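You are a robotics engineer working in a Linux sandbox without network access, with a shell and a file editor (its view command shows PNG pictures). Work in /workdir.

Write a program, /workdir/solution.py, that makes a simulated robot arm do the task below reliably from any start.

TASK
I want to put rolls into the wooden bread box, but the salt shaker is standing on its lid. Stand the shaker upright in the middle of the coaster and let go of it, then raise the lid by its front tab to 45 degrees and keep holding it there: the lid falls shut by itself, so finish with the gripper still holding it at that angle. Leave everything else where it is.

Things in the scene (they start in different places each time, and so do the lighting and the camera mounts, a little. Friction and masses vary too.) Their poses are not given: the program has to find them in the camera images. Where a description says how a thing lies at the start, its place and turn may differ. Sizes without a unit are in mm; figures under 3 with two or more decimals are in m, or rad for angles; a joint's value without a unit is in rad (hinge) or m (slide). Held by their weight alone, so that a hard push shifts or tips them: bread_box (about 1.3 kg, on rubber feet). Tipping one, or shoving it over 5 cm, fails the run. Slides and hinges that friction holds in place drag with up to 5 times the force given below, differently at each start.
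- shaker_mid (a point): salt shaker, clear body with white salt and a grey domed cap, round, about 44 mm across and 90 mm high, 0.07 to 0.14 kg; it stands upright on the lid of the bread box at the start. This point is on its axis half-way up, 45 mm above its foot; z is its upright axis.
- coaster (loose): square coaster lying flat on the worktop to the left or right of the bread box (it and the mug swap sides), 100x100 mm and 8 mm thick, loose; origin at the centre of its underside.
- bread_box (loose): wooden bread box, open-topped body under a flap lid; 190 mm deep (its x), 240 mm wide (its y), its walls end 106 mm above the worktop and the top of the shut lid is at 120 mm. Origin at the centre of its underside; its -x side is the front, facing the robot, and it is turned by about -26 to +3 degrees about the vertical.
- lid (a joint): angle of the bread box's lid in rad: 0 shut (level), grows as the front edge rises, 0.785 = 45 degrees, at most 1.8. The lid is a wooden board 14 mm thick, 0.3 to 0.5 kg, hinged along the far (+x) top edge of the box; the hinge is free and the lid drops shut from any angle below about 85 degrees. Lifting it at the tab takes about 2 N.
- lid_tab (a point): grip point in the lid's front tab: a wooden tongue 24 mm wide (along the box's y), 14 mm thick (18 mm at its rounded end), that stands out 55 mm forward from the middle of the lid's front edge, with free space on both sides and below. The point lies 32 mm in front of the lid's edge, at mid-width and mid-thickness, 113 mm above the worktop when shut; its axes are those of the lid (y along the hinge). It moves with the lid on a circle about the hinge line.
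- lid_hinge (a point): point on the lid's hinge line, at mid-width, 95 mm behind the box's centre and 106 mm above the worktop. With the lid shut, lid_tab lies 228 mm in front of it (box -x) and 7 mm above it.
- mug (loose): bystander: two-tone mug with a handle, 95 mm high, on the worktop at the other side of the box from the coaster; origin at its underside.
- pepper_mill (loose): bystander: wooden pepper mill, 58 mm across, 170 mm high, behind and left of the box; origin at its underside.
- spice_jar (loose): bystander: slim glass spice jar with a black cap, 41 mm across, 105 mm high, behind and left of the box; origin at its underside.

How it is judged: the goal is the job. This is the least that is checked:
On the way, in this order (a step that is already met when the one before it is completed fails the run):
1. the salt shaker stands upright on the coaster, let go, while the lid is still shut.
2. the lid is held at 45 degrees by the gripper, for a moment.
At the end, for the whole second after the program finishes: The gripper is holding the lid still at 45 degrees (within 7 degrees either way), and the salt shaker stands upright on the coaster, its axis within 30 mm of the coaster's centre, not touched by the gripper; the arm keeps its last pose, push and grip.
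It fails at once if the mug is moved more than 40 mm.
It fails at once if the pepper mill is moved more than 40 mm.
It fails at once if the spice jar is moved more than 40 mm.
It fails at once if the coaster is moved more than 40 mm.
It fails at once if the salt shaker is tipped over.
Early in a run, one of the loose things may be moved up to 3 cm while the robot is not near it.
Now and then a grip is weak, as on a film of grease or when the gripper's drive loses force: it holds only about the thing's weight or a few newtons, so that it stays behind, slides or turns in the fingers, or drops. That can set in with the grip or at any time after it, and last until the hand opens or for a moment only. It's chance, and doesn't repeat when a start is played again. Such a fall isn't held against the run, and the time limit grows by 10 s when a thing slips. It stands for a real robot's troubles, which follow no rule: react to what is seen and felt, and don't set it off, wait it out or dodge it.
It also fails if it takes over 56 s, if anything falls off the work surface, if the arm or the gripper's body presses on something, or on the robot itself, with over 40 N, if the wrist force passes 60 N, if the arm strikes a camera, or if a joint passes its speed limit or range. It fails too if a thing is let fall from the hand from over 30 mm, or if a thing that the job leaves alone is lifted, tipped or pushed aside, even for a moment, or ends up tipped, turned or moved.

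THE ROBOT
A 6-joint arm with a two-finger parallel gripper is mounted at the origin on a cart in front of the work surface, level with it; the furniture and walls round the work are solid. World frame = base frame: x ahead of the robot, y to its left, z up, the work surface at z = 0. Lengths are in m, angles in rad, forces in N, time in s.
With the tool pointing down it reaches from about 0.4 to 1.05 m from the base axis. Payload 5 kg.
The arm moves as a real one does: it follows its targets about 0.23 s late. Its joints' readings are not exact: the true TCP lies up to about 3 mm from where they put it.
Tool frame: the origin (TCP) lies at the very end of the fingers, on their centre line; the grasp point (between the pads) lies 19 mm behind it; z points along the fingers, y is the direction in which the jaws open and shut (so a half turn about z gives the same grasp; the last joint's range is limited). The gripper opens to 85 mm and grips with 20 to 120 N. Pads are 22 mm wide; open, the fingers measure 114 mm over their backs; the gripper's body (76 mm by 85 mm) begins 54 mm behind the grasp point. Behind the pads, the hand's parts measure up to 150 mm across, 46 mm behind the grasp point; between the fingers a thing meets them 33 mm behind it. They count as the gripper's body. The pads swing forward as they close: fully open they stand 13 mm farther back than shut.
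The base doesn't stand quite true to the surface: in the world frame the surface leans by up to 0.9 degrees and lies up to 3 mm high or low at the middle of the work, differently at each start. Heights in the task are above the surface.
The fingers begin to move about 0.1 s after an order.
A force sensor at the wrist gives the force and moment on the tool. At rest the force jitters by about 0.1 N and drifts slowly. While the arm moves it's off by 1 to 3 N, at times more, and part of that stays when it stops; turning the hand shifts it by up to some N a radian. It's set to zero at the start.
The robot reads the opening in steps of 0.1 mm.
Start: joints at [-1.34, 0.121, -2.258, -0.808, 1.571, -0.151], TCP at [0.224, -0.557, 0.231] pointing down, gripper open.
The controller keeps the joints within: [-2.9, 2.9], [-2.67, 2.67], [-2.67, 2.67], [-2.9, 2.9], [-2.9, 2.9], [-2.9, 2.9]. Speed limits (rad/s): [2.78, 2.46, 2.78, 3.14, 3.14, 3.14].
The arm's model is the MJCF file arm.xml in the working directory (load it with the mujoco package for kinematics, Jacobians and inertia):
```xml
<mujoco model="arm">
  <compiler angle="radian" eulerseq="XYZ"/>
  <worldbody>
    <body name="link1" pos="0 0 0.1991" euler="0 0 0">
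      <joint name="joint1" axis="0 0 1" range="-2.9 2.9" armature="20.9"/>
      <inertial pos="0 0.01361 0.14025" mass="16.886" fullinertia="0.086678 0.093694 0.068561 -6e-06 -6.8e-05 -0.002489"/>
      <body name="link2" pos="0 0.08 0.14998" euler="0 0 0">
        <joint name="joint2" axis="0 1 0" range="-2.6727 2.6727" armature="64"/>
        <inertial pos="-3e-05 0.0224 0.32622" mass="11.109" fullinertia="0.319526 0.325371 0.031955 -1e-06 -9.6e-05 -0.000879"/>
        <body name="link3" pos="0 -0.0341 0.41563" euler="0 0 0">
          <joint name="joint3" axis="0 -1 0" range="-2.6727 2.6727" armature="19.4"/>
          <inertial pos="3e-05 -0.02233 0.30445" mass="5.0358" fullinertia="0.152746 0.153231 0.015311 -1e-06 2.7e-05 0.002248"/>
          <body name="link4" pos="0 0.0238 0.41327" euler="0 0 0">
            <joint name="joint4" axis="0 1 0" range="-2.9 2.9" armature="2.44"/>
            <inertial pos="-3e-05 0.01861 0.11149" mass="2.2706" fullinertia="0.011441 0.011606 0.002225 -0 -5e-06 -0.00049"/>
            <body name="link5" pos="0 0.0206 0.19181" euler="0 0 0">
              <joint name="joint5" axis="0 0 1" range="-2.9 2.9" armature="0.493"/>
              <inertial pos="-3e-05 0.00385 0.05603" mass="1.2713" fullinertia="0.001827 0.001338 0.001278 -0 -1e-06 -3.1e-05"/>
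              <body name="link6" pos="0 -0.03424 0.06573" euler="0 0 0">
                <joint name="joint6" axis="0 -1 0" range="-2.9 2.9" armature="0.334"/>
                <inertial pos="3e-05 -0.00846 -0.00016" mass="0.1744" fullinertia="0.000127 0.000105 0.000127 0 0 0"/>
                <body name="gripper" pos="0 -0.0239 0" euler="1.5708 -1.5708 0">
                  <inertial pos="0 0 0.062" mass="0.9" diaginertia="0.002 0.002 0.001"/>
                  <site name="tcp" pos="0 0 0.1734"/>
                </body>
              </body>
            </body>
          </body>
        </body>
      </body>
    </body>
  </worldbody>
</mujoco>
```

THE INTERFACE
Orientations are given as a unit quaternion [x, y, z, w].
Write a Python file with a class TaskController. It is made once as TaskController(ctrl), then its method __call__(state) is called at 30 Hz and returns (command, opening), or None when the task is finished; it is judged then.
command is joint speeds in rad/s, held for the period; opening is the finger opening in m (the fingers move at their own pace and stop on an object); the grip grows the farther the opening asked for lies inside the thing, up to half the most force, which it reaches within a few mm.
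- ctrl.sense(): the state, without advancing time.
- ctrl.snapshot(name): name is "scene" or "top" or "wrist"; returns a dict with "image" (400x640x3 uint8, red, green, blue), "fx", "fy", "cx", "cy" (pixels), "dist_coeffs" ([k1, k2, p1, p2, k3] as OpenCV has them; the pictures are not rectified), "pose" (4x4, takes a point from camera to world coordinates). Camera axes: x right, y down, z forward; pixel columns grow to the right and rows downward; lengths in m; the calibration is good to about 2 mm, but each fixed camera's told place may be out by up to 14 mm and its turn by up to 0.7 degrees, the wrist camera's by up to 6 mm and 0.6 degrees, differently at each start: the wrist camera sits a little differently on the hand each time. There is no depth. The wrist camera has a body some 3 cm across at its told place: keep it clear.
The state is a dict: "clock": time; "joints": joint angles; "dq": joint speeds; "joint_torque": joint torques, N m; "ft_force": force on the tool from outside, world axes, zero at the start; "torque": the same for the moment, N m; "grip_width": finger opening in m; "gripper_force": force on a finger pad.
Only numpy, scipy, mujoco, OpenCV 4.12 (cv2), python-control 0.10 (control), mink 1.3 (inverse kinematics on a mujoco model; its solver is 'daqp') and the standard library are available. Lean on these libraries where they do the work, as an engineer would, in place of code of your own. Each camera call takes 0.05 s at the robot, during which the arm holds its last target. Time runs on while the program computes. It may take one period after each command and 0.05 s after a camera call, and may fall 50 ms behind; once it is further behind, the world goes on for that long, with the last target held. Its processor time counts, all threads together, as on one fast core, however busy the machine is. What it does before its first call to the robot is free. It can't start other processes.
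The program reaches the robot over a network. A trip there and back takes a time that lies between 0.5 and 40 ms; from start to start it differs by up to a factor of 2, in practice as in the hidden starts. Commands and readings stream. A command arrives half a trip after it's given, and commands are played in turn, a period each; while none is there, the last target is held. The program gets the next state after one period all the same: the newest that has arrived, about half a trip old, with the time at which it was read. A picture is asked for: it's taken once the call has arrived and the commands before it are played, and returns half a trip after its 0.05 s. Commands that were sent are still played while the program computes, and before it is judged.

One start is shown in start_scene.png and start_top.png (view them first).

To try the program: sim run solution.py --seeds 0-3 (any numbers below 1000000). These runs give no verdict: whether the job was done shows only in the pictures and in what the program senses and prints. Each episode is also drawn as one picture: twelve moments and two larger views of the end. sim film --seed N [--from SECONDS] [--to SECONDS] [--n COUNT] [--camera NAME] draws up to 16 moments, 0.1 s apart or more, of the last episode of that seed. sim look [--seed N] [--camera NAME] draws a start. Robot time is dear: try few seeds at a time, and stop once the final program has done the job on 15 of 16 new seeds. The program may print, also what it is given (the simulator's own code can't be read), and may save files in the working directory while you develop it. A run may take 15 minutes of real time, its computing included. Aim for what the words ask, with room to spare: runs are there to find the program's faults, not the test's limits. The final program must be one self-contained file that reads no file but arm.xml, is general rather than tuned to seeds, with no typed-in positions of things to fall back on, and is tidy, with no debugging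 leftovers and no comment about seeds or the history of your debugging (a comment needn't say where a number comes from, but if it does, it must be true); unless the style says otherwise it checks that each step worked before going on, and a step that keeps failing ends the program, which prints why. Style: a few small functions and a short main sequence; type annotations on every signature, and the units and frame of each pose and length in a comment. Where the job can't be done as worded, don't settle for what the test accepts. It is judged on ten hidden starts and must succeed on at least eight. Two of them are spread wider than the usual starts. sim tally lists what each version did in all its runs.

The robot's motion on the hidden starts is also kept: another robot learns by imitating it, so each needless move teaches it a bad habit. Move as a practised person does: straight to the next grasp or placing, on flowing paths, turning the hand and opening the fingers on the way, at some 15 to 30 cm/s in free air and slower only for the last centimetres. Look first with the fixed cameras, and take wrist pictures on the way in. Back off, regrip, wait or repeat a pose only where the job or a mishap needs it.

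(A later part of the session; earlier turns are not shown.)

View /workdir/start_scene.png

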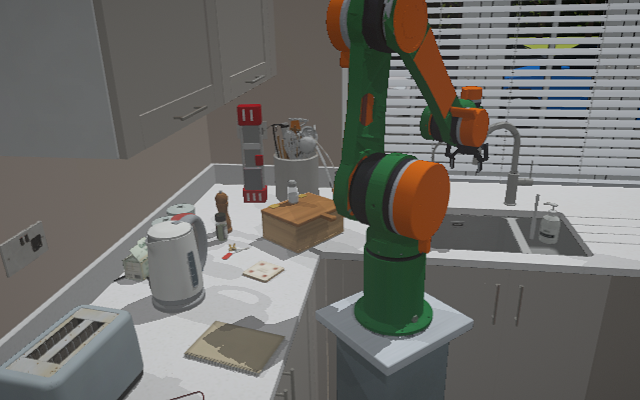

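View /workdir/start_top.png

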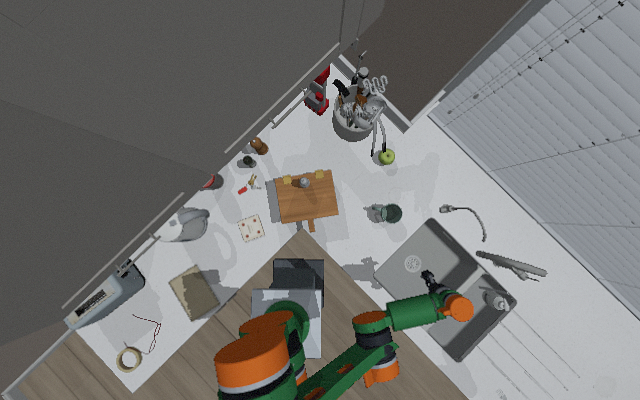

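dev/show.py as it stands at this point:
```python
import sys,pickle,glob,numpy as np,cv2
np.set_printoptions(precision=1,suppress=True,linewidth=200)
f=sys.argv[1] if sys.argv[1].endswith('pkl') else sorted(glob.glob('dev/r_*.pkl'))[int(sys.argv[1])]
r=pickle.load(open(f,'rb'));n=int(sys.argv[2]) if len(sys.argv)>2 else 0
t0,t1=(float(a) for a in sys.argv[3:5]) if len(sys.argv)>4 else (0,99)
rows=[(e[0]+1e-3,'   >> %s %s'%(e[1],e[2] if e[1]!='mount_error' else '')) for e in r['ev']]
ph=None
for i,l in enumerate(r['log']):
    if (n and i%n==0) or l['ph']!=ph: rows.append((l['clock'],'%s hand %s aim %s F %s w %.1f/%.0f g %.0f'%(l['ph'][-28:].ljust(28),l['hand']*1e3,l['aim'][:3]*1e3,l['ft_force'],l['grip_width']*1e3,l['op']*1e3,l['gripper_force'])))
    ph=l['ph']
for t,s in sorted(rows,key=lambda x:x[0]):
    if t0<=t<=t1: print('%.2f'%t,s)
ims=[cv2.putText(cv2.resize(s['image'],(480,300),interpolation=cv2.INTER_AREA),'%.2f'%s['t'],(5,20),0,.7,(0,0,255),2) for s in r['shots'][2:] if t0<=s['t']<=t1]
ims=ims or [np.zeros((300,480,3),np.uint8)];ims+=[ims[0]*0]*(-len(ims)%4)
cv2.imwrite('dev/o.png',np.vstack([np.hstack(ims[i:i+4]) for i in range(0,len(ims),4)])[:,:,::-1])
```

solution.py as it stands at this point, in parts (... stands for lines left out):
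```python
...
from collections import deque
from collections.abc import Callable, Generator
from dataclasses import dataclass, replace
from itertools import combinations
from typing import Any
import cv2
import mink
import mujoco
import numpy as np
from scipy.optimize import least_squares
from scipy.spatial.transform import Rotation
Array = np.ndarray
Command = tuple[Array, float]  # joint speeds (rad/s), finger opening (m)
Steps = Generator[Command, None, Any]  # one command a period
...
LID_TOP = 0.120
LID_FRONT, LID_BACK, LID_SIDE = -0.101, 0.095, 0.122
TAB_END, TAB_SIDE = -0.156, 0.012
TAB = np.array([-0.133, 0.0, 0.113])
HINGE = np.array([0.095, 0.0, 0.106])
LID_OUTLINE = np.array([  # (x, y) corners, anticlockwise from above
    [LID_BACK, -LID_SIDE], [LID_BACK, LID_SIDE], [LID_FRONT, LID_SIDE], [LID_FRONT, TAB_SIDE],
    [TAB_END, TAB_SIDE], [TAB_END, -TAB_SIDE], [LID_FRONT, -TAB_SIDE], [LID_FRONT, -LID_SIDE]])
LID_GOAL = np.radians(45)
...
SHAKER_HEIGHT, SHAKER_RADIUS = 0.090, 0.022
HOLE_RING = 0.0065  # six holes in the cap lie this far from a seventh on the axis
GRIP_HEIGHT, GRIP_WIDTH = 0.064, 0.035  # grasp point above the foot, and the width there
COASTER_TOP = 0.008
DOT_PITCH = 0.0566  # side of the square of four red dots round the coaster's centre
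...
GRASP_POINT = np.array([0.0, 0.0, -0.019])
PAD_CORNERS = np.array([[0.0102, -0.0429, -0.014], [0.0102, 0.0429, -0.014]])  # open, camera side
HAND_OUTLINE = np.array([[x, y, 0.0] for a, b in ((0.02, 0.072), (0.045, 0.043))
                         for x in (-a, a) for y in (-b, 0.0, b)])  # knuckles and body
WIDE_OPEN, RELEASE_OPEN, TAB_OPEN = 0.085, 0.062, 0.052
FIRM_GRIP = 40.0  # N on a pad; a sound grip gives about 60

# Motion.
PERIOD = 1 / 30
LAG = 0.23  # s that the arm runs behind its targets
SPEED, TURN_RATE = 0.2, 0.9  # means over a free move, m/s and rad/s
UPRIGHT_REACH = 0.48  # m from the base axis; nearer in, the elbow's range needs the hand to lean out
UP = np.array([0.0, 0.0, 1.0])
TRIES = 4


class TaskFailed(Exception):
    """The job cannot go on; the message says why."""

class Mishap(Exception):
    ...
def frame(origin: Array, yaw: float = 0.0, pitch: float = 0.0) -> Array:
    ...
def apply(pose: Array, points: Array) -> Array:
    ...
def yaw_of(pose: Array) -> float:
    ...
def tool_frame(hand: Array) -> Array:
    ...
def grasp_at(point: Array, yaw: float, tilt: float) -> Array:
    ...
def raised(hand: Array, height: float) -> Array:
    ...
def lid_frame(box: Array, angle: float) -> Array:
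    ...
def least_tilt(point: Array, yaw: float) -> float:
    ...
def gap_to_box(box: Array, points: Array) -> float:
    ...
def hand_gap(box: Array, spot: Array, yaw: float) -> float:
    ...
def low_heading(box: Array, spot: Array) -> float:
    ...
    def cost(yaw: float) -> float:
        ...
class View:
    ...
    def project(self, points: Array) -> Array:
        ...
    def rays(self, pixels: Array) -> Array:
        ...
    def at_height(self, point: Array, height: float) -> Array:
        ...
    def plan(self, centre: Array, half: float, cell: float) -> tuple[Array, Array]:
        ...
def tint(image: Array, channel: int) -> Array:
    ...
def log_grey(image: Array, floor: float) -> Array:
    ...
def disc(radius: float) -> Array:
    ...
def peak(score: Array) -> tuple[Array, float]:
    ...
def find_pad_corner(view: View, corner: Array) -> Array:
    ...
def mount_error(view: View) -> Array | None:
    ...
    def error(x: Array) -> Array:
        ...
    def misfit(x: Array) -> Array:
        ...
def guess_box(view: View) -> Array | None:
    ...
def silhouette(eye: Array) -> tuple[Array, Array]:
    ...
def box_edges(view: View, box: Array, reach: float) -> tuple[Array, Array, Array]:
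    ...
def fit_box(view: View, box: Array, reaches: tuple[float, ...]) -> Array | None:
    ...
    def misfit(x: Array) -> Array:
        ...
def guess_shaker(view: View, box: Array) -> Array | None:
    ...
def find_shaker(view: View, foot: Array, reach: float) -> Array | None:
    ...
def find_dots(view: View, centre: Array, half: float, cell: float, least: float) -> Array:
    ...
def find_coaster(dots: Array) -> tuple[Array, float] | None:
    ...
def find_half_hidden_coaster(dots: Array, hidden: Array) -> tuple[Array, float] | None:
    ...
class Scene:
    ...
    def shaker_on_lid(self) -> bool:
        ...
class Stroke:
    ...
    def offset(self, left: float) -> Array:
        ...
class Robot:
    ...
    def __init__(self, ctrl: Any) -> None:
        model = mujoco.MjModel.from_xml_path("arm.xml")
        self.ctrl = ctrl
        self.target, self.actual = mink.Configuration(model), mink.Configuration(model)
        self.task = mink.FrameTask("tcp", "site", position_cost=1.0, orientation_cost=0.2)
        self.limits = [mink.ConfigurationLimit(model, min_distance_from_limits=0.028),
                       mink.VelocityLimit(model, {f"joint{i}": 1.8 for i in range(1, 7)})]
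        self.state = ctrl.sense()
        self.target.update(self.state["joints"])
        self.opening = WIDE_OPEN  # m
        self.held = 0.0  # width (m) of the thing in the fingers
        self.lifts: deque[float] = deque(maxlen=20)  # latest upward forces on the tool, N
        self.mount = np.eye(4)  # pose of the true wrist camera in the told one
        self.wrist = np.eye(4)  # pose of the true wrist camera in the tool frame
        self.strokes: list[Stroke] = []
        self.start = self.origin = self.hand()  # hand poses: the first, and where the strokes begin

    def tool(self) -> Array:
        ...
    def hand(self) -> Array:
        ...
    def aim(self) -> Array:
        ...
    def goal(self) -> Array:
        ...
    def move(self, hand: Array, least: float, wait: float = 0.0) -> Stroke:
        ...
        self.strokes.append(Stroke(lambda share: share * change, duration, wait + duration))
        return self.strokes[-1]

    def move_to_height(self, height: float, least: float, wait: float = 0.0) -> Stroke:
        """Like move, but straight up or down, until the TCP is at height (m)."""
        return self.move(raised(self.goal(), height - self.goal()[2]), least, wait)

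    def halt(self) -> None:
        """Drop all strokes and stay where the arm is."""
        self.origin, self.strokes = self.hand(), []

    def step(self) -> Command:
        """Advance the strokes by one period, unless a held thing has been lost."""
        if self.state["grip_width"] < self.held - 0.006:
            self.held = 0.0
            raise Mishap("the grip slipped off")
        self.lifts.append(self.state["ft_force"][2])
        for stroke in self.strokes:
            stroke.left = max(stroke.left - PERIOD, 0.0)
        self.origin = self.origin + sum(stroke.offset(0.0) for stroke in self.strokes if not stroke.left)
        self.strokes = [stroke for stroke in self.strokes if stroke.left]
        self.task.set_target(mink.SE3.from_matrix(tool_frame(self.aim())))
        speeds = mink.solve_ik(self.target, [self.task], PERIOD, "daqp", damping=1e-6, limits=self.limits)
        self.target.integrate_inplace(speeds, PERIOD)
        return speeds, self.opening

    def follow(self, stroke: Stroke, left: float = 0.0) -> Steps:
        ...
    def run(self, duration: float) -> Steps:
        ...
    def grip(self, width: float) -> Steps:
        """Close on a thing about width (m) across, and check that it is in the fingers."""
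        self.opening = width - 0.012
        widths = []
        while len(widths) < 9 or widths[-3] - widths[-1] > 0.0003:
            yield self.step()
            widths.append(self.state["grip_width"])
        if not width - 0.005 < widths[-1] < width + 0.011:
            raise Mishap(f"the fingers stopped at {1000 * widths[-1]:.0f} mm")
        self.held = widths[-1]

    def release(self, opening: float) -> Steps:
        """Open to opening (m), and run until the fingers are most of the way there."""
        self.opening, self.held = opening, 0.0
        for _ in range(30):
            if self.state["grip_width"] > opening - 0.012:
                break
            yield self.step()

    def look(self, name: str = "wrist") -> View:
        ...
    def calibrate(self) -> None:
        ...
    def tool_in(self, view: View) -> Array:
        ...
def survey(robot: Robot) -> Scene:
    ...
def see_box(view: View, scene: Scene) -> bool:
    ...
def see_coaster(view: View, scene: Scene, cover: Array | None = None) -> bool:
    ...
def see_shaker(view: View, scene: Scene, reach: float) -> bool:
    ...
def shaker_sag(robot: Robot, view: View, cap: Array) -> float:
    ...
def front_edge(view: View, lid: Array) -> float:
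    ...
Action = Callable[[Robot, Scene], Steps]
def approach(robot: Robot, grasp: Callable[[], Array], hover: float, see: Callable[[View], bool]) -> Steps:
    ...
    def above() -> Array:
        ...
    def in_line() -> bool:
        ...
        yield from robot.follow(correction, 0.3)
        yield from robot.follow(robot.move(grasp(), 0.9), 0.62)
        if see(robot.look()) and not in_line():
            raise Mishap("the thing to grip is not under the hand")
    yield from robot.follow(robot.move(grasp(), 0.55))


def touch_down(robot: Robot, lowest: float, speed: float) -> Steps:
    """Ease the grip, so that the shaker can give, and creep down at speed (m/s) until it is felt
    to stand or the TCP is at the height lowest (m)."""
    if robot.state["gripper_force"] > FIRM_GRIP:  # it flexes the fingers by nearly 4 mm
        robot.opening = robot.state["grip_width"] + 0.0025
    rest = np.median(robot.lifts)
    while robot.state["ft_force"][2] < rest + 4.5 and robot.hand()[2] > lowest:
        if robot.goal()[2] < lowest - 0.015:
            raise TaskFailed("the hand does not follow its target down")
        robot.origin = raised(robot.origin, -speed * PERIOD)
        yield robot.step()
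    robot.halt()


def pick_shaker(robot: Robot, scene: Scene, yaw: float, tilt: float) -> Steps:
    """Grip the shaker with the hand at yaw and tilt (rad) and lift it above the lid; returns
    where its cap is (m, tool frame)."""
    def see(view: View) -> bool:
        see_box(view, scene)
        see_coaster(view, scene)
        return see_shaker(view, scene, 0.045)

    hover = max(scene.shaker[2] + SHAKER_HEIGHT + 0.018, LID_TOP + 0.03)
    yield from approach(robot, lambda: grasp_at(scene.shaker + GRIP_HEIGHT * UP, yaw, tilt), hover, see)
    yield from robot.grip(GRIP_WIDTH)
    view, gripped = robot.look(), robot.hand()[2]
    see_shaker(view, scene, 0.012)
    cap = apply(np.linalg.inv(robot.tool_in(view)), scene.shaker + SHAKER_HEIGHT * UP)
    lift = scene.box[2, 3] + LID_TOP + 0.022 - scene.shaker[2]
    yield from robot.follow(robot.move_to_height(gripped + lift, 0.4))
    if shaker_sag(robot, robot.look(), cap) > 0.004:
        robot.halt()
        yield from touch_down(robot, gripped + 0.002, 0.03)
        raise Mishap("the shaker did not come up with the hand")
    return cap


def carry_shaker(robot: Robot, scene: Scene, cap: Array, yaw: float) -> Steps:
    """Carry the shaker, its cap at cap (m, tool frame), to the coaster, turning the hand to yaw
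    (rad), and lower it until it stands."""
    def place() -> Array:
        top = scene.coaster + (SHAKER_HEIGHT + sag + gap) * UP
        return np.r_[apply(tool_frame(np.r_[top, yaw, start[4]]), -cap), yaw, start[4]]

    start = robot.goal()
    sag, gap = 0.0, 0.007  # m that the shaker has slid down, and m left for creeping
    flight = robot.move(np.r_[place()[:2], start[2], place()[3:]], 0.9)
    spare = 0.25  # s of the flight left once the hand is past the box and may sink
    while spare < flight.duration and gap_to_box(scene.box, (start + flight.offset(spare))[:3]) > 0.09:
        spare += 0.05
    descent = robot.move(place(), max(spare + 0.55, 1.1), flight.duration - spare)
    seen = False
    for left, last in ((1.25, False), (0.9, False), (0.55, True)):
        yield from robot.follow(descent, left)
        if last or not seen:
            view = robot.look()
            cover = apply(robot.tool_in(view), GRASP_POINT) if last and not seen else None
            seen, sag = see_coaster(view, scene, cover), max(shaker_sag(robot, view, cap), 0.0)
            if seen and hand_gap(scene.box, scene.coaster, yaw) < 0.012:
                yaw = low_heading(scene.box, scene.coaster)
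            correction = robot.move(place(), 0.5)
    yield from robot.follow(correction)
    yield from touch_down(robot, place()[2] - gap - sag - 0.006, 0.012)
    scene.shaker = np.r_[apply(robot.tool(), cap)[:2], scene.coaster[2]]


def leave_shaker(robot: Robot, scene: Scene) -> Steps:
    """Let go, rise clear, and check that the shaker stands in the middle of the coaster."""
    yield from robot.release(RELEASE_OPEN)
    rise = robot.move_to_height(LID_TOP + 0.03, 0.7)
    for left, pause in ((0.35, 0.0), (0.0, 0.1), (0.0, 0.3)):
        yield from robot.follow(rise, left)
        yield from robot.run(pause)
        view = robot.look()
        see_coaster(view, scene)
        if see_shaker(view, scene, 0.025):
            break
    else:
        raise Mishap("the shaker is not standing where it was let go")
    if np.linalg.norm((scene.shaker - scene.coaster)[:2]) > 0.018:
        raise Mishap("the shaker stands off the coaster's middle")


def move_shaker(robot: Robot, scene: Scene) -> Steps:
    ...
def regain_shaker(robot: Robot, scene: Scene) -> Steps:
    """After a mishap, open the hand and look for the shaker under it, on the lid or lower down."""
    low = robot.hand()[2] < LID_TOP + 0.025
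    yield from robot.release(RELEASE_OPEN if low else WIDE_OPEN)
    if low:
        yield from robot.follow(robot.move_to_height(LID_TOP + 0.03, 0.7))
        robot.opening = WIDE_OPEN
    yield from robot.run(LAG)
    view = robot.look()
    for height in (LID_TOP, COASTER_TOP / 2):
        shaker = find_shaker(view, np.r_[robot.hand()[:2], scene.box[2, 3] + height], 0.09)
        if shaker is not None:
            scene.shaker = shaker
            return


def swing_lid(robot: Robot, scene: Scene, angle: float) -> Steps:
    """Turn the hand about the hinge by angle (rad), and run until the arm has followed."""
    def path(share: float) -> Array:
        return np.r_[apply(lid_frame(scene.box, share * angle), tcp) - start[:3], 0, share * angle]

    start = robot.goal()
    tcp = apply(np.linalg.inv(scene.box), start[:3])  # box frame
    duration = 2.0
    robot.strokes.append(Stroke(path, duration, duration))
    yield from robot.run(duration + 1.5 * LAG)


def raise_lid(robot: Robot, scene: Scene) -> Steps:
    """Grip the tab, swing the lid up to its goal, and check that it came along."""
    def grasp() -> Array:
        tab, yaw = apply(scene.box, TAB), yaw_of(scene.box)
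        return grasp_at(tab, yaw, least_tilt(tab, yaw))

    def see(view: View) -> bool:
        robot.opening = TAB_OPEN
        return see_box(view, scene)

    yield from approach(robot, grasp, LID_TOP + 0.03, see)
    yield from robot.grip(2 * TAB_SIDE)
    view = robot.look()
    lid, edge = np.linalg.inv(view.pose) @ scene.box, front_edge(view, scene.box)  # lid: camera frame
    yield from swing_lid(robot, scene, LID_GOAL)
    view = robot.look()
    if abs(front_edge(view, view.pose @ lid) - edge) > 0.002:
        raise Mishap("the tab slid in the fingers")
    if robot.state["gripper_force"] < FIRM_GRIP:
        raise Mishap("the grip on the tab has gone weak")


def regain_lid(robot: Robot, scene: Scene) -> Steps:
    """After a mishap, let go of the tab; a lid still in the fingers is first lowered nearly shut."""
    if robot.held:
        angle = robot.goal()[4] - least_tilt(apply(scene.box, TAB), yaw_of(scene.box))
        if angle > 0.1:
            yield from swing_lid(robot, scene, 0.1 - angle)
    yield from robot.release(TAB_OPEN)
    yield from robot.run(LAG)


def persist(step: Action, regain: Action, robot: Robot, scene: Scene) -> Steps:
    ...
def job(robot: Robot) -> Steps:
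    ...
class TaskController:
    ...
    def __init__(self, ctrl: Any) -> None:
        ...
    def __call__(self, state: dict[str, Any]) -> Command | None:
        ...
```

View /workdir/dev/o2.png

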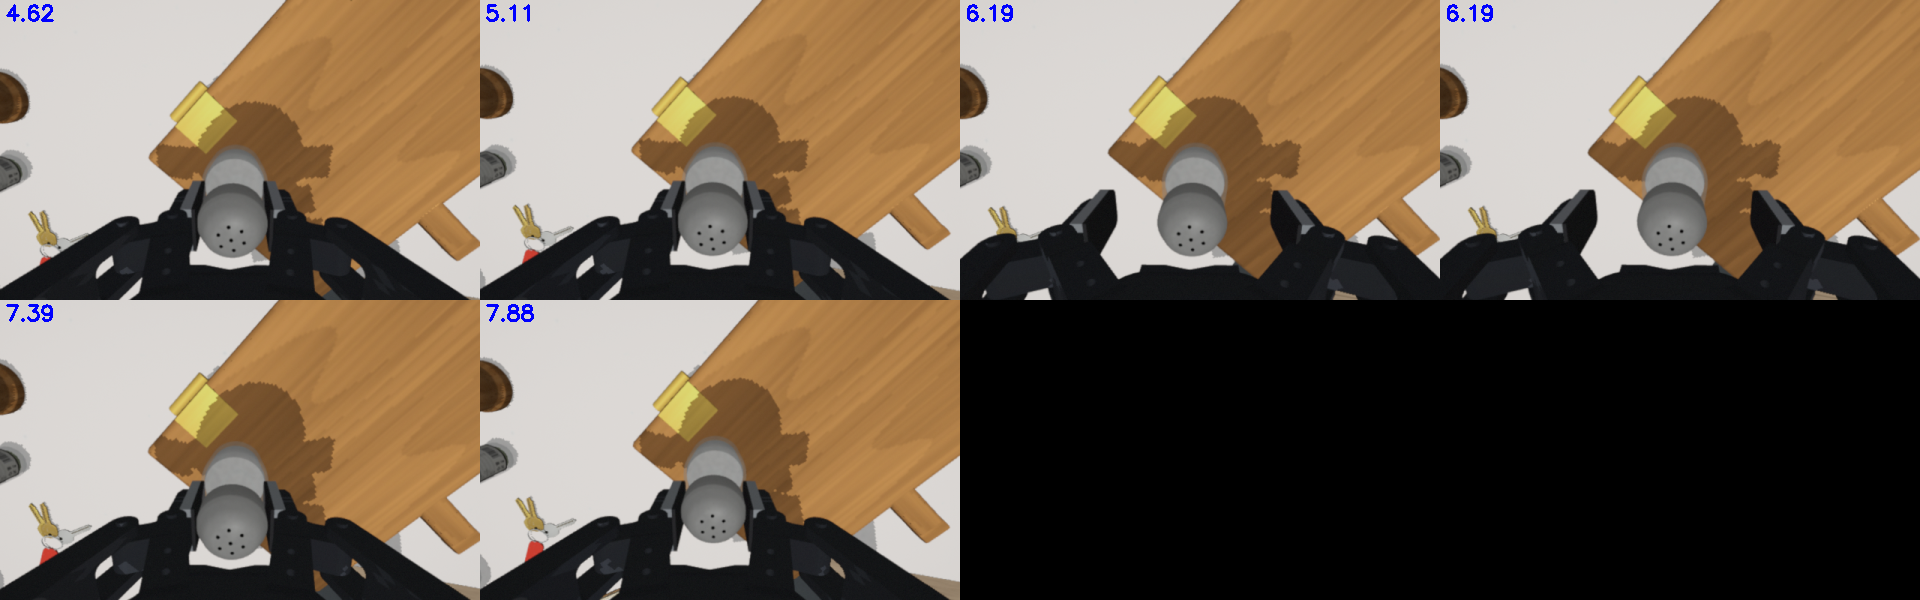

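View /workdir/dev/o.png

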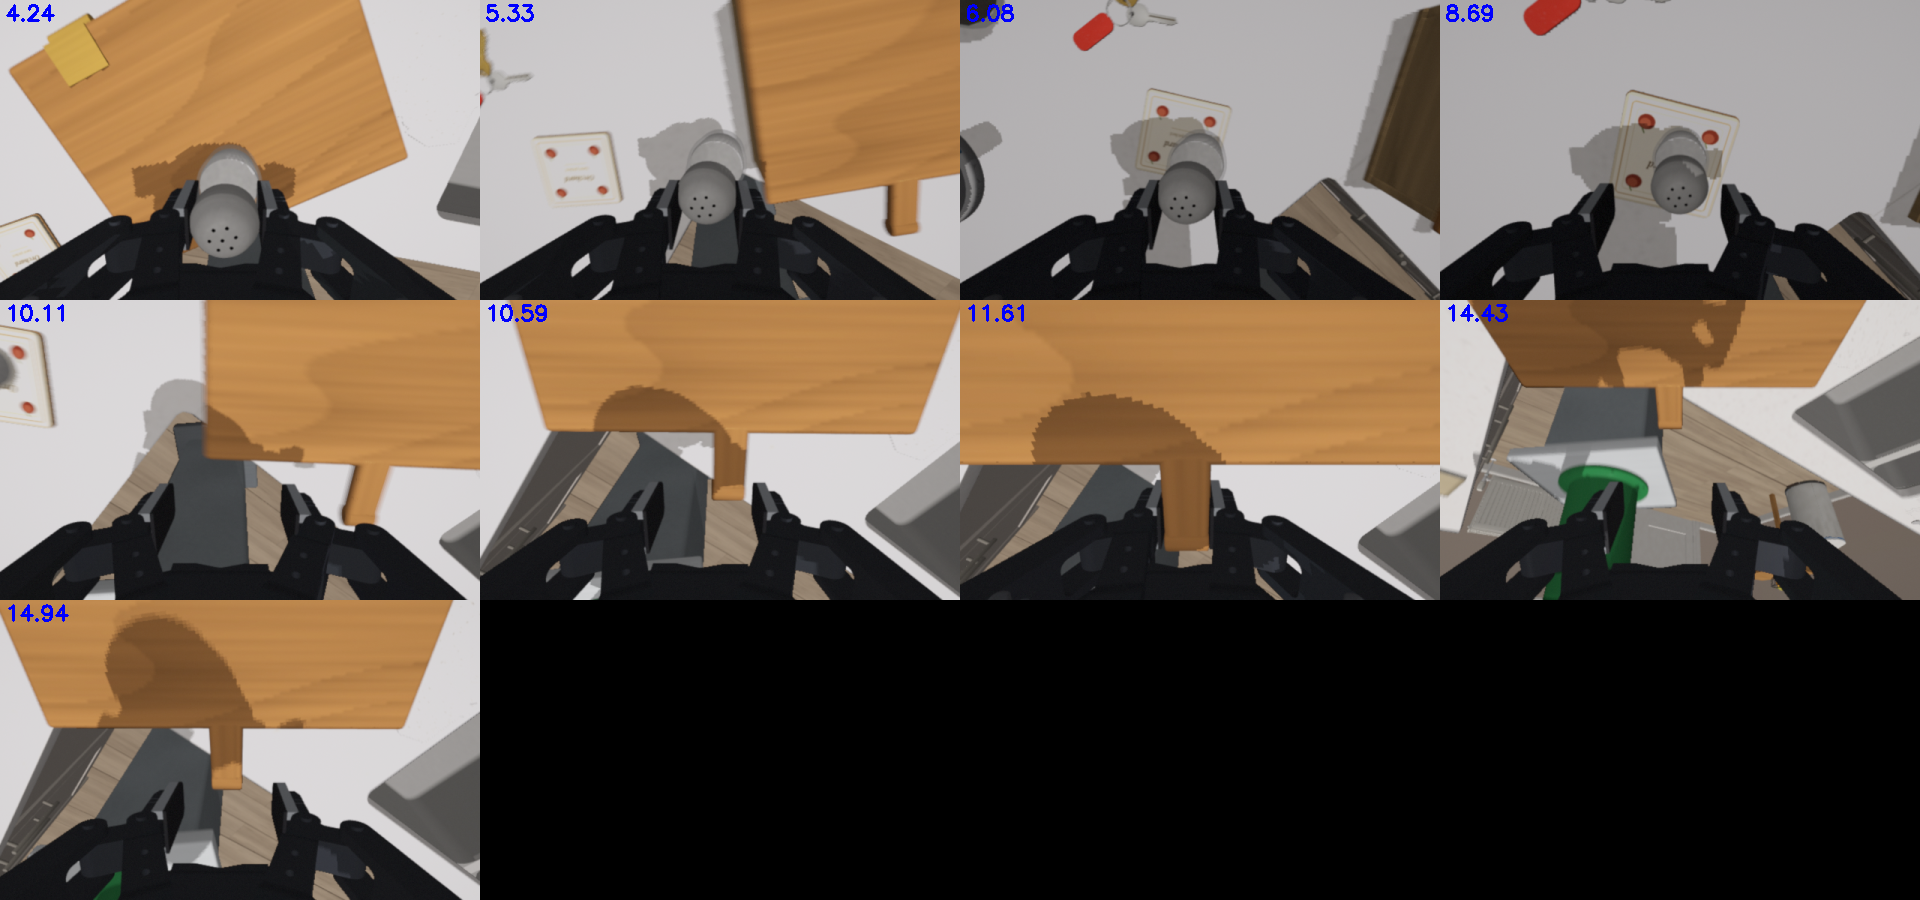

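```bash
cd /workdir; python - <<'E'
s=open('solution.py').read()
def rep(a,b):
    global s
    assert s.count(a)==1,a
    s=s.replace(a,b)
rep('''        self.held = 0.0  # width (m) of the thing in the fingers
''','''        self.lost_below = 0.0  # finger opening (m) at which a held thing is gone; 0 if none is held
''')
rep('''    def halt(self) -> None:
        """Drop all strokes and stay where the arm is."""
        self.origin, self.strokes = self.hand(), []
''','''    def stop_at(self, hand: Array) -> None:
        """Drop all strokes and stay at a nearby hand pose."""
        self.origin, self.strokes = hand, []
''')
rep('''        if self.state["grip_width"] < self.held - 0.006:
            self.held = 0.0
''','''        if self.state["grip_width"] < self.lost_below:
            self.lost_below = 0.0
''')
rep("        self.held = widths[-1]\n","        self.lost_below = self.opening + 0.003\n")
rep("self.opening, self.held = opening, 0.0","self.opening, self.lost_below = opening, 0.0")
rep("    if robot.held:\n","    if robot.lost_below:\n")
rep('''            robot.halt()
    raise TaskFailed''','''            robot.stop_at(robot.aim())
    raise TaskFailed''')
rep('''    def release(self''','''    def firm(self) -> bool:
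        """Whether the pads press with about their full force."""
        return self.state["gripper_force"] > FIRM_GRIP

    def release(self''')
rep('''    if robot.state["gripper_force"] < FIRM_GRIP:''','''    if not robot.firm():''')
a=s.index("def touch_down(");b=s.index("def pick_shaker(")
s=s[:a]+'''def touch_down(robot: Robot, lowest: float) -> Steps:
    """Ease the grip, so that the shaker can give, and creep down until it is felt to stand or the
    TCP is at the height lowest (m)."""
    rest = np.median(robot.lifts)
    while robot.state["ft_force"][2] < rest + 6.0 and robot.hand()[2] > lowest:
        if robot.goal()[2] < lowest - 0.015:
            raise TaskFailed("the hand does not follow its target down")
        if robot.firm() and robot.opening < robot.state["grip_width"]:
            robot.opening = robot.state["grip_width"] + 0.0025  # a firm grip flexes the fingers by 4 mm
        robot.origin = raised(robot.origin, -CREEP * PERIOD)
        yield robot.step()
    robot.stop_at(robot.hand())


'''+s[b:]
rep('''        robot.halt()
        yield from touch_down(robot, gripped + 0.002, 0.03)
''','''        yield from robot.run(2 * LAG)
        yield from touch_down(robot, gripped + max(shaker_sag(robot, robot.look(), cap) - 0.002, 0.0))
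''')
a=s.index("    start = robot.goal()\n    sag, gap");b=s.index("def leave_shaker")
s=s[:a]+'''    start, width = robot.goal(), robot.state["grip_width"]
    sag, gap = 0.0, 0.009  # m that the shaker has slid down, and m left for creeping
    descent = fly_over_box(robot, scene.box, place())
    looks, seen = [0.55, 1.05], False  # s of the descent left
    while descent.left > 0.2:
        yield robot.step()
        slid = robot.firm() and abs(robot.state["grip_width"] - width) > 0.001
        if slid or any(descent.left <= left for left in looks):
            looks, width = [left for left in looks if left < descent.left], robot.state["grip_width"]
            view = robot.look()
            cover = None if looks or seen else apply(robot.tool_in(view), GRASP_POINT)
            seen |= see_coaster(view, scene, cover)
            sag = max(shaker_sag(robot, view, cap), sag)
            if seen and hand_gap(scene.box, scene.coaster, yaw) < 0.012:
                yaw = low_heading(scene.box, scene.coaster)
            robot.move(place(), 0.5)
    yield from touch_down(robot, place()[2] - gap - sag - 0.006)
    scene.shaker = np.r_[apply(robot.tool(), cap)[:2], scene.coaster[2]]


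'''+s[b:]
rep("def carry_shaker(",'''def fly_over_box(robot: Robot, box: Array, hand: Array) -> Stroke:
    """Set off for a hand pose beside the box, level until past it; returns the descending stroke."""
    start = robot.goal()
    flight = robot.move(np.r_[hand[:2], start[2], hand[3:]], 0.9)
    spare = 0.25  # s of the flight left when the descent begins
    while spare < flight.duration and gap_to_box(box, (start + flight.offset(spare))[:3]) > 0.09:
        spare += 0.05
    return robot.move(hand, max(spare + 0.55, 1.1), flight.duration - spare)


def carry_shaker(''')
rep("SPEED, TURN_RATE = 0.2, 0.9  # means over a free move, m/s and rad/s\n","SPEED, TURN_RATE = 0.2, 0.9  # means over a free move, m/s and rad/s\nCREEP = 0.012  # m/s when feeling for contact\n")
rep("scene.box[2, 3] + height], 0.09)","scene.box[2, 3] + height], 0.12)")
open('solution.py','w').write(s)
E
cat solution.py dev/inj1.py dev/logger.py > dev/i1.py; cat solution.py dev/inj2.py dev/logger.py > dev/i2.py; sim run dev/i1.py --seeds 113;  sim run dev/i2.py --seeds 116
```

```text
seed 113: ran (33.54 s, 0.06 s of it while the program computed)
  peaks (forces smoothed over 0.04 s; joint_speed as a share of its limit): {'wrist_N': 28.48, 'joint_speed': 0.52}
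  printed:
    7.8 s, move_shaker: the shaker did not come up with the hand.
    13.8 s, move_shaker: the shaker stands off the coaster's middle.
    25.9 s, raise_lid: the tab slid in the fingers.
    dev/r_218247775.pkl {'t': 32.2, 'creep': 135, 'Ftd': 27, 'g': 9, 'off': [4.8, -1.7], 'sag': [9.0, -0.4, -0.1, 0.0, 0.0, -0.1, -0.0, -0.0], 'edge': [-0.7, 4.0, 0.0, 0.0], 'Fsw': 10, 'gend': 59, 'q3': -2.643}
seed 113 drawn, picture: /workdir/pics/film_38_113.png
1 run
seed 116: ran (19.72 s)
  peaks (forces smoothed over 0.04 s; joint_speed as a share of its limit): {'wrist_N': 16.95, 'joint_speed': 0.56}
  printed:
    13.4 s, raise_lid: the grip slipped off.
    dev/r_218329371.pkl {'t': 18.4, 'creep': 0, 'Ftd': 15, 'g': 0, 'off': [8.5, -7.5], 'sag': [-0.2, 29.9, 30.1, 29.7], 'edge': [0.0, 0.8, 0.8], 'Fsw': 13, 'gend': 59, 'q3': -2.643}
seed 116 drawn, picture: /workdir/pics/film_39_116.png
1 run
```

View /workdir/pics/film_38_113.png

```bash
cd /workdir; python dev/show.py dev/r_218247775.pkl 0 | grep -v ">>" | cut -c1-160; sed -n '/^# -* the job/,$p' solution.py; wc -l solution.py; awk 'length>110' solution.py
```

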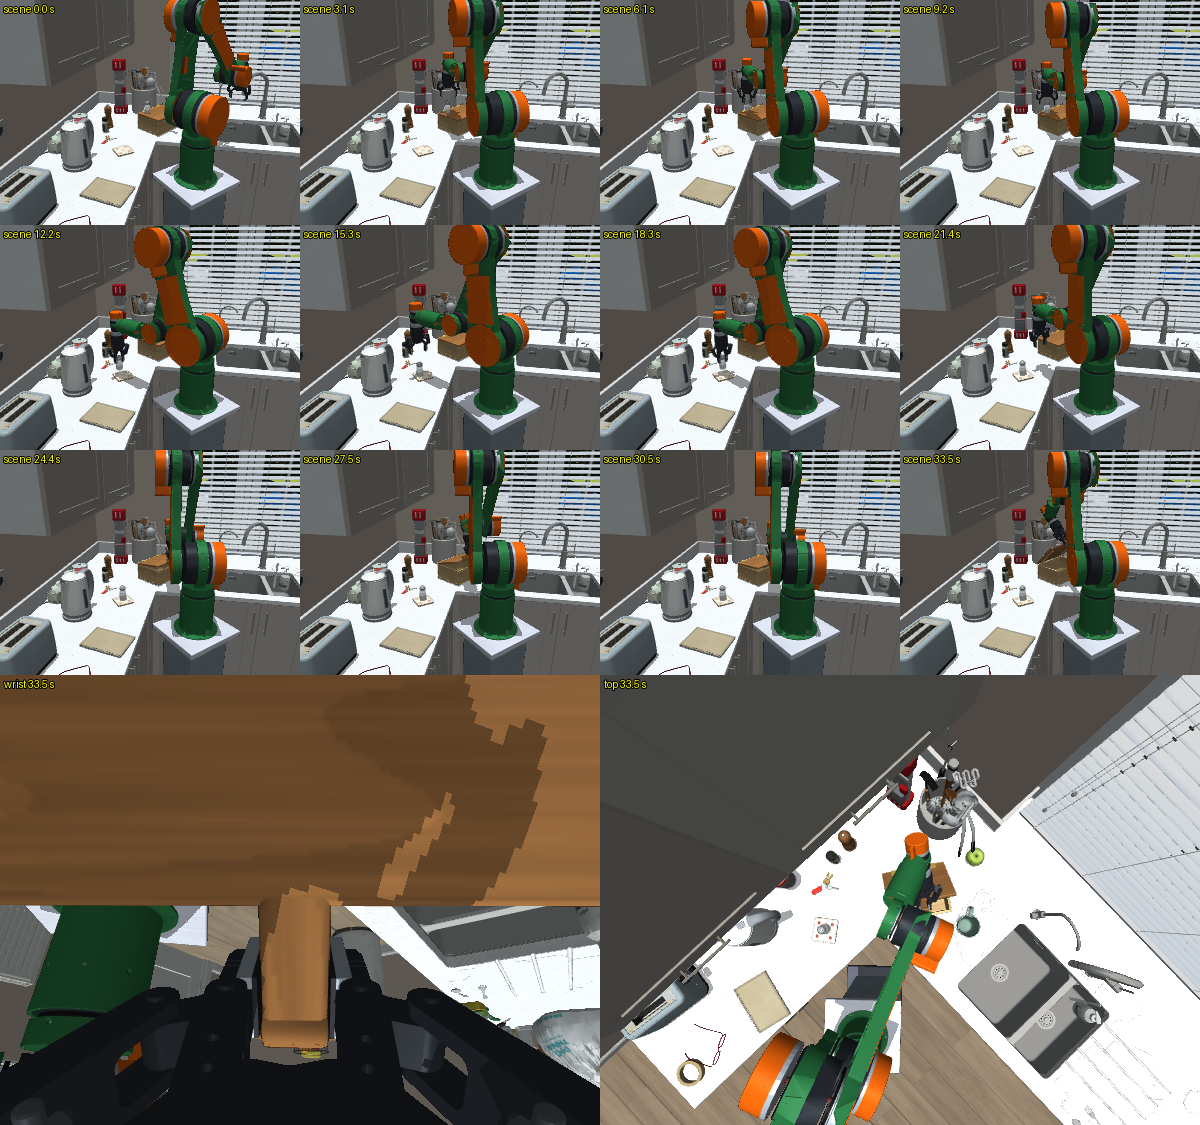

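```text
0.00 /pick_shaker/approach/follow hand [  223.4  -556.4   230.7 -1189.      1.1] aim [ 223.6 -556.2  230.7] F [0. 0. 0.] w 85.4/85 g 0
4.09 move_shaker/pick_shaker/grip hand [ 612.4 -123.   177.7 -594.4    2. ] aim [ 612.5 -122.9  166.2] F [-0.8  0.4  0. ] w 85.0/23 g 0
4.62 ve_shaker/pick_shaker/follow hand [ 613.8 -123.4  168.9 -594.5   -5. ] aim [ 612.5 -122.9  166.7] F [-2.  -0.1  7.2] w 33.8/23 g 59
5.11 /move_shaker/pick_shaker/run hand [ 611.4 -122.5  179.  -594.5    2.8] aim [ 612.5 -122.9  190.9] F [-1.5  0.4 -0.8] w 33.8/23 g 59
5.62 haker/pick_shaker/touch_down hand [ 612.6 -122.9  190.5 -594.5    0.2] aim [ 612.5 -122.9  190.5] F [-0.5  0.4 -0.6] w 33.8/36 g 59
7.78 ersist/regain_shaker/release hand [ 612.9 -123.1  168.9 -594.6   -1.1] aim [ 612.9 -123.1  168.9] F [-0.4  0.2 -0.6] w 36.3/85 g 9
8.14 persist/regain_shaker/run    hand [ 612.8 -123.   168.2 -594.6   -0.7] aim [ 612.9 -123.1  168.9] F [-0.3  0.8  0.1] w 73.4/85 g 0
8.38 /pick_shaker/approach/follow hand [ 613.  -123.1  169.1 -594.6   -1.6] aim [ 612.9 -123.1  168.9] F [-0.5  0.3 -0. ] w 85.0/85 g 0
9.04 move_shaker/pick_shaker/grip hand [ 612.9 -121.5  167.8 -594.    26. ] aim [ 611.8 -121.2  166. ] F [-0.4  0.1 -0.2] w 85.0/23 g 0
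9.57 ve_shaker/pick_shaker/follow hand [ 612.6 -121.4  167.  -594.5   38.7] aim [ 611.8 -121.2  166.5] F [-0.8  0.4  0.4] w 34.4/23 g 59
10.07 er/carry_shaker/carry_shaker hand [ 611.8 -121.2  179.4 -594.6   41.5] aim [ 611.6 -120.8  189. ] F [-0.5  1.3 -0.8] w 34.4/23 g 59
12.35 aker/carry_shaker/touch_down hand [437.8 188.9  87.    3.2  37.4] aim [435.6 188.5  67.4] F [-0.5 -0.6 -0.1] w 34.4/37 g 59
13.28 _shaker/leave_shaker/release hand [435.7 188.6  56.4   0.1  39.6] aim [435.7 188.6  56.4] F [-1.2 -0.5  6.7] w 36.9/62 g 11
13.48 e_shaker/leave_shaker/follow hand [436.  188.6  55.4   0.   39.5] aim [435.7 188.6  57.1] F [-0.9 -0.2  0.4] w 50.2/62 g 0
13.85 persist/regain_shaker/follow hand [434.5 188.3  68.    0.   48. ] aim [435.7 188.6 106.8] F [-0.7 -0.5 -0.4] w 62.0/62 g 0
14.63 persist/regain_shaker/run    hand [436.3 188.7 143.    0.   35.3] aim [435.7 188.6 150. ] F [-1.6  0.9  0.9] w 62.0/85 g 0
14.87 /pick_shaker/approach/follow hand [436.6 188.7 150.1  -0.   35.8] aim [435.6 188.6 148.9] F [-0.1  0.4  0.2] w 79.0/85 g 0
15.59 move_shaker/pick_shaker/grip hand [435.8 188.8  82.8  -0.1  45.7] aim [432.9 188.5  50. ] F [-0.6 -1.   1.1] w 85.0/23 g 0
16.12 ve_shaker/pick_shaker/follow hand [435.6 189.   54.4  -0.1  42.6] aim [432.9 188.5  50.9] F [-0.5  0.1 -0.4] w 35.3/23 g 59
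16.92 er/carry_shaker/carry_shaker hand [437.1 189.4 166.4  -0.1  38.9] aim [433.  188.4 192.2] F [-0.2 -1.   0.2] w 35.3/23 g 59
18.33 aker/carry_shaker/touch_down hand [438.4 165.3  89.3  -1.   55.9] aim [439.5 165.3  70.8] F [-0.8 -0.3  0.1] w 35.3/38 g 59
19.80 _shaker/leave_shaker/release hand [440.2 165.4  53.   -0.   49.5] aim [440.2 165.4  53. ] F [-2.1 -0.9 11.6] w 37.8/62 g 12
20.00 e_shaker/leave_shaker/follow hand [440.5 165.3  51.9   0.   49.3] aim [440.2 165.4  53.6] F [-1.   0.2  0.2] w 51.1/62 g 0
20.37 st/raise_lid/approach/follow hand [438.9 165.   64.9   0.   58.5] aim [440.2 165.1 111.8] F [-1.4 -0.3 -0.3] w 62.0/62 g 0
23.15 persist/raise_lid/grip       hand [ 466.  -239.4  106.   220.2    1.3] aim [ 465.7 -240.2   95.1] F [-1.   0.2  0.8] w 52.0/12 g 0
23.55 sist/raise_lid/swing_lid/run hand [ 466.4 -240.6   96.9  219.3   -1.5] aim [ 465.7 -240.2   95.2] F [-4.3  2.1 -2.1] w 22.9/12 g 59
25.94 ist/regain_lid/swing_lid/run hand [ 522.7 -228.6  260.2  218.6  780.8] aim [ 522.5 -227.6  259.7] F [-5.3 -2.9  2.5] w 22.9/12 g 59
28.32 persist/regain_lid/release   hand [ 466.7 -240.5  119.4  219.   101.4] aim [ 465.7 -240.2  117.9] F [-1.9  1.2 -1.3] w 22.9/52 g 59
28.56 persist/regain_lid/run       hand [ 466.8 -240.8  119.6  219.2   98.3] aim [ 465.7 -240.2  117.9] F [-0.8 -0.1  0.4] w 41.2/52 g 0
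28.79 st/raise_lid/approach/follow hand [ 466.2 -240.6  118.5  218.9   99.2] aim [ 465.7 -240.2  117.6] F [-1.1  0.2 -0.2] w 52.0/52 g 0
29.41 persist/raise_lid/grip       hand [ 466.8 -240.7  102.3  218.8   31.3] aim [ 466.9 -240.4   95.1] F [-1.2  0.3 -0.2] w 52.0/12 g 0
29.81 sist/raise_lid/swing_lid/run hand [ 467.2 -240.8   96.1  219.4    1.3] aim [ 466.9 -240.4   95.3] F [-5.4  0.7 -2.9] w 23.1/12 g 59
32.19                              hand [ 523.3 -228.4  260.6  219.3  781. ] aim [ 523.8 -227.8  259.9] F [ 0.3 -1.3 -5.5] w 23.1/12 g 59
# ------------------------------------------------------------------ the job

Action = Callable[[Robot, Scene], Steps]


def approach(robot: Robot, grasp: Callable[[], Array], hover: float, see: Callable[[View], bool]) -> Steps:
    """Come down on the hand pose grasp() from the TCP height hover (m). On the way in, see updates
    the scene, and with it grasp(), from wrist views and tells whether the thing showed."""
    def above() -> Array:
        return np.r_[grasp()[:2], hover, grasp()[3:]]

    def in_line() -> bool:
        return np.linalg.norm((grasp() - robot.goal())[:2]) < 0.012

    if not (in_line() and see(robot.look()) and in_line()):
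        if robot.goal()[2] < hover - 0.015:
            yield from robot.follow(robot.move_to_height(hover, 0.6), 0.1)
        flight = robot.move(above(), 0.9)
        for left, pause in ((0.45, 0.0), (0.15, 0.0), (0.0, 0.05), (0.0, 0.3), (0.0, 0.3)):
            yield from robot.follow(flight, left)
            yield from robot.run(pause)
            seen = see(robot.look())
            correction = robot.move(above(), max(flight.left, 0.4))
            if seen:
                break
        else:
            raise Mishap("the wrist camera does not show the thing to grip")
        yield from robot.follow(correction, 0.3)
        yield from robot.follow(robot.move(grasp(), 0.9), 0.62)
        if see(robot.look()) and not in_line():
            raise Mishap("the thing to grip is not under the hand")
    yield from robot.follow(robot.move(grasp(), 0.55))


def touch_down(robot: Robot, lowest: float) -> Steps:
    """Ease the grip, so that the shaker can give, and creep down until it is felt to stand or the
    TCP is at the height lowest (m)."""
    rest = np.median(robot.lifts)
    while robot.state["ft_force"][2] < rest + 6.0 and robot.hand()[2] > lowest:
        if robot.goal()[2] < lowest - 0.015:
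            raise TaskFailed("the hand does not follow its target down")
        if robot.firm() and robot.opening < robot.state["grip_width"]:
            robot.opening = robot.state["grip_width"] + 0.0025  # a firm grip flexes the fingers by 4 mm
        robot.origin = raised(robot.origin, -CREEP * PERIOD)
        yield robot.step()
    robot.stop_at(robot.hand())


def pick_shaker(robot: Robot, scene: Scene, yaw: float, tilt: float) -> Steps:
    """Grip the shaker with the hand at yaw and tilt (rad) and lift it above the lid; returns
    where its cap is (m, tool frame)."""
    def see(view: View) -> bool:
        see_box(view, scene)
        see_coaster(view, scene)
        return see_shaker(view, scene, 0.045)

    hover = max(scene.shaker[2] + SHAKER_HEIGHT + 0.018, LID_TOP + 0.03)
    yield from approach(robot, lambda: grasp_at(scene.shaker + GRIP_HEIGHT * UP, yaw, tilt), hover, see)
    yield from robot.grip(GRIP_WIDTH)
    view, gripped = robot.look(), robot.hand()[2]
    see_shaker(view, scene, 0.012)
    cap = apply(np.linalg.inv(robot.tool_in(view)), scene.shaker + SHAKER_HEIGHT * UP)
    lift = scene.box[2, 3] + LID_TOP + 0.022 - scene.shaker[2]
    yield from robot.follow(robot.move_to_height(gripped + lift, 0.4))
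    if shaker_sag(robot, robot.look(), cap) > 0.004:
        yield from robot.run(2 * LAG)
        yield from touch_down(robot, gripped + max(shaker_sag(robot, robot.look(), cap) - 0.002, 0.0))
        raise Mishap("the shaker did not come up with the hand")
    return cap


def fly_over_box(robot: Robot, box: Array, hand: Array) -> Stroke:
    """Set off for a hand pose beside the box, level until past it; returns the descending stroke."""
    start = robot.goal()
    flight = robot.move(np.r_[hand[:2], start[2], hand[3:]], 0.9)
    spare = 0.25  # s of the flight left when the descent begins
    while spare < flight.duration and gap_to_box(box, (start + flight.offset(spare))[:3]) > 0.09:
        spare += 0.05
    return robot.move(hand, max(spare + 0.55, 1.1), flight.duration - spare)


def carry_shaker(robot: Robot, scene: Scene, cap: Array, yaw: float) -> Steps:
    """Carry the shaker, its cap at cap (m, tool frame), to the coaster, turning the hand to yaw
    (rad), and lower it until it stands."""
    def place() -> Array:
        top = scene.coaster + (SHAKER_HEIGHT + sag + gap) * UP
        return np.r_[apply(tool_frame(np.r_[top, yaw, start[4]]), -cap), yaw, start[4]]

    start, width = robot.goal(), robot.state["grip_width"]
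    sag, gap = 0.0, 0.009  # m that the shaker has slid down, and m left for creeping
    descent = fly_over_box(robot, scene.box, place())
    looks, seen = [0.55, 1.05], False  # s of the descent left
    while descent.left > 0.2:
        yield robot.step()
        slid = robot.firm() and abs(robot.state["grip_width"] - width) > 0.001
        if slid or any(descent.left <= left for left in looks):
            looks, width = [left for left in looks if left < descent.left], robot.state["grip_width"]
            view = robot.look()
            cover = None if looks or seen else apply(robot.tool_in(view), GRASP_POINT)
            seen |= see_coaster(view, scene, cover)
            sag = max(shaker_sag(robot, view, cap), sag)
            if seen and hand_gap(scene.box, scene.coaster, yaw) < 0.012:
                yaw = low_heading(scene.box, scene.coaster)
            robot.move(place(), 0.5)
    yield from touch_down(robot, place()[2] - gap - sag - 0.006)
    scene.shaker = np.r_[apply(robot.tool(), cap)[:2], scene.coaster[2]]


def leave_shaker(robot: Robot, scene: Scene) -> Steps:
    """Let go, rise clear, and check that the shaker stands in the middle of the coaster."""
    yield from robot.release(RELEASE_OPEN)
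    rise = robot.move_to_height(LID_TOP + 0.03, 0.7)
    for left, pause in ((0.35, 0.0), (0.0, 0.1), (0.0, 0.3)):
        yield from robot.follow(rise, left)
        yield from robot.run(pause)
        view = robot.look()
        see_coaster(view, scene)
        if see_shaker(view, scene, 0.025):
            break
    else:
        raise Mishap("the shaker is not standing where it was let go")
    if np.linalg.norm((scene.shaker - scene.coaster)[:2]) > 0.018:
        raise Mishap("the shaker stands off the coaster's middle")


def move_shaker(robot: Robot, scene: Scene) -> Steps:
    """Take the shaker from where it stands to the coaster."""
    place_yaw = low_heading(scene.box, scene.coaster)
    pick_yaw = (robot.start[3] + place_yaw) / 2 if scene.shaker_on_lid else low_heading(scene.box, scene.shaker)
    tilt = max(least_tilt(scene.coaster, place_yaw), least_tilt(scene.shaker, pick_yaw))
    cap = yield from pick_shaker(robot, scene, pick_yaw, tilt)
    yield from carry_shaker(robot, scene, cap, place_yaw)
    yield from leave_shaker(robot, scene)


def regain_shaker(robot: Robot, scene: Scene) -> Steps:
    """After a mishap, open the hand and look for the shaker under it, on the lid or lower down."""
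    low = robot.hand()[2] < LID_TOP + 0.025
    yield from robot.release(RELEASE_OPEN if low else WIDE_OPEN)
    if low:
        yield from robot.follow(robot.move_to_height(LID_TOP + 0.03, 0.7))
        robot.opening = WIDE_OPEN
    yield from robot.run(LAG)
    view = robot.look()
    for height in (LID_TOP, COASTER_TOP / 2):
        shaker = find_shaker(view, np.r_[robot.hand()[:2], scene.box[2, 3] + height], 0.12)
        if shaker is not None:
            scene.shaker = shaker
            return


def swing_lid(robot: Robot, scene: Scene, angle: float) -> Steps:
    """Turn the hand about the hinge by angle (rad), and run until the arm has followed."""
    def path(share: float) -> Array:
        return np.r_[apply(lid_frame(scene.box, share * angle), tcp) - start[:3], 0, share * angle]

    start = robot.goal()
    tcp = apply(np.linalg.inv(scene.box), start[:3])  # box frame
    duration = 2.0
    robot.strokes.append(Stroke(path, duration, duration))
    yield from robot.run(duration + 1.5 * LAG)


def raise_lid(robot: Robot, scene: Scene) -> Steps:
    """Grip the tab, swing the lid up to its goal, and check that it came along."""
    def grasp() -> Array:
        tab, yaw = apply(scene.box, TAB), yaw_of(scene.box)
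        return grasp_at(tab, yaw, least_tilt(tab, yaw))

    def see(view: View) -> bool:
        robot.opening = TAB_OPEN
        return see_box(view, scene)

    yield from approach(robot, grasp, LID_TOP + 0.03, see)
    yield from robot.grip(2 * TAB_SIDE)
    view = robot.look()
    lid, edge = np.linalg.inv(view.pose) @ scene.box, front_edge(view, scene.box)  # lid: camera frame
    yield from swing_lid(robot, scene, LID_GOAL)
    view = robot.look()
    if abs(front_edge(view, view.pose @ lid) - edge) > 0.002:
        raise Mishap("the tab slid in the fingers")
    if not robot.firm():
        raise Mishap("the grip on the tab has gone weak")


def regain_lid(robot: Robot, scene: Scene) -> Steps:
    """After a mishap, let go of the tab; a lid still in the fingers is first lowered nearly shut."""
    if robot.lost_below:
        angle = robot.goal()[4] - least_tilt(apply(scene.box, TAB), yaw_of(scene.box))
        if angle > 0.1:
            yield from swing_lid(robot, scene, 0.1 - angle)
    yield from robot.release(TAB_OPEN)
    yield from robot.run(LAG)


def persist(step: Action, regain: Action, robot: Robot, scene: Scene) -> Steps:
    """Do a step; after each mishap, regain a state to start from and do it afresh."""
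    for attempt in range(TRIES):
        try:
            if attempt:
                yield from regain(robot, scene)
            return (yield from step(robot, scene))
        except Mishap as mishap:
            print(f"{robot.state['clock']:.1f} s, {step.__name__}: {mishap}.")
            robot.stop_at(robot.aim())
    raise TaskFailed(f"{step.__name__} went wrong {TRIES} times")


def job(robot: Robot) -> Steps:
    """The main sequence."""
    scene = survey(robot)
    robot.calibrate()
    yield from persist(move_shaker, regain_shaker, robot, scene)
    yield from persist(raise_lid, regain_lid, robot, scene)


class TaskController:
    """Plays the job one control period at a time."""

    def __init__(self, ctrl: Any) -> None:
        cv2.setNumThreads(1)
        self.robot = Robot(ctrl)
        self.steps = job(self.robot)

    def __call__(self, state: dict[str, Any]) -> Command | None:
        self.robot.state = state
        try:
            return next(self.steps, None)
        except TaskFailed as failure:
            print(f"Stopped: {failure}.")
            return None
856 solution.py
                cover = [[x, side * y, -0.008] for x, y in ((0.015, inner), (0.015, 0.2), (-0.1, 0.2), (-0.1, inner))]
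    pick_yaw = (robot.start[3] + place_yaw) / 2 if scene.shaker_on_lid else low_heading(scene.box, scene.shaker)
```

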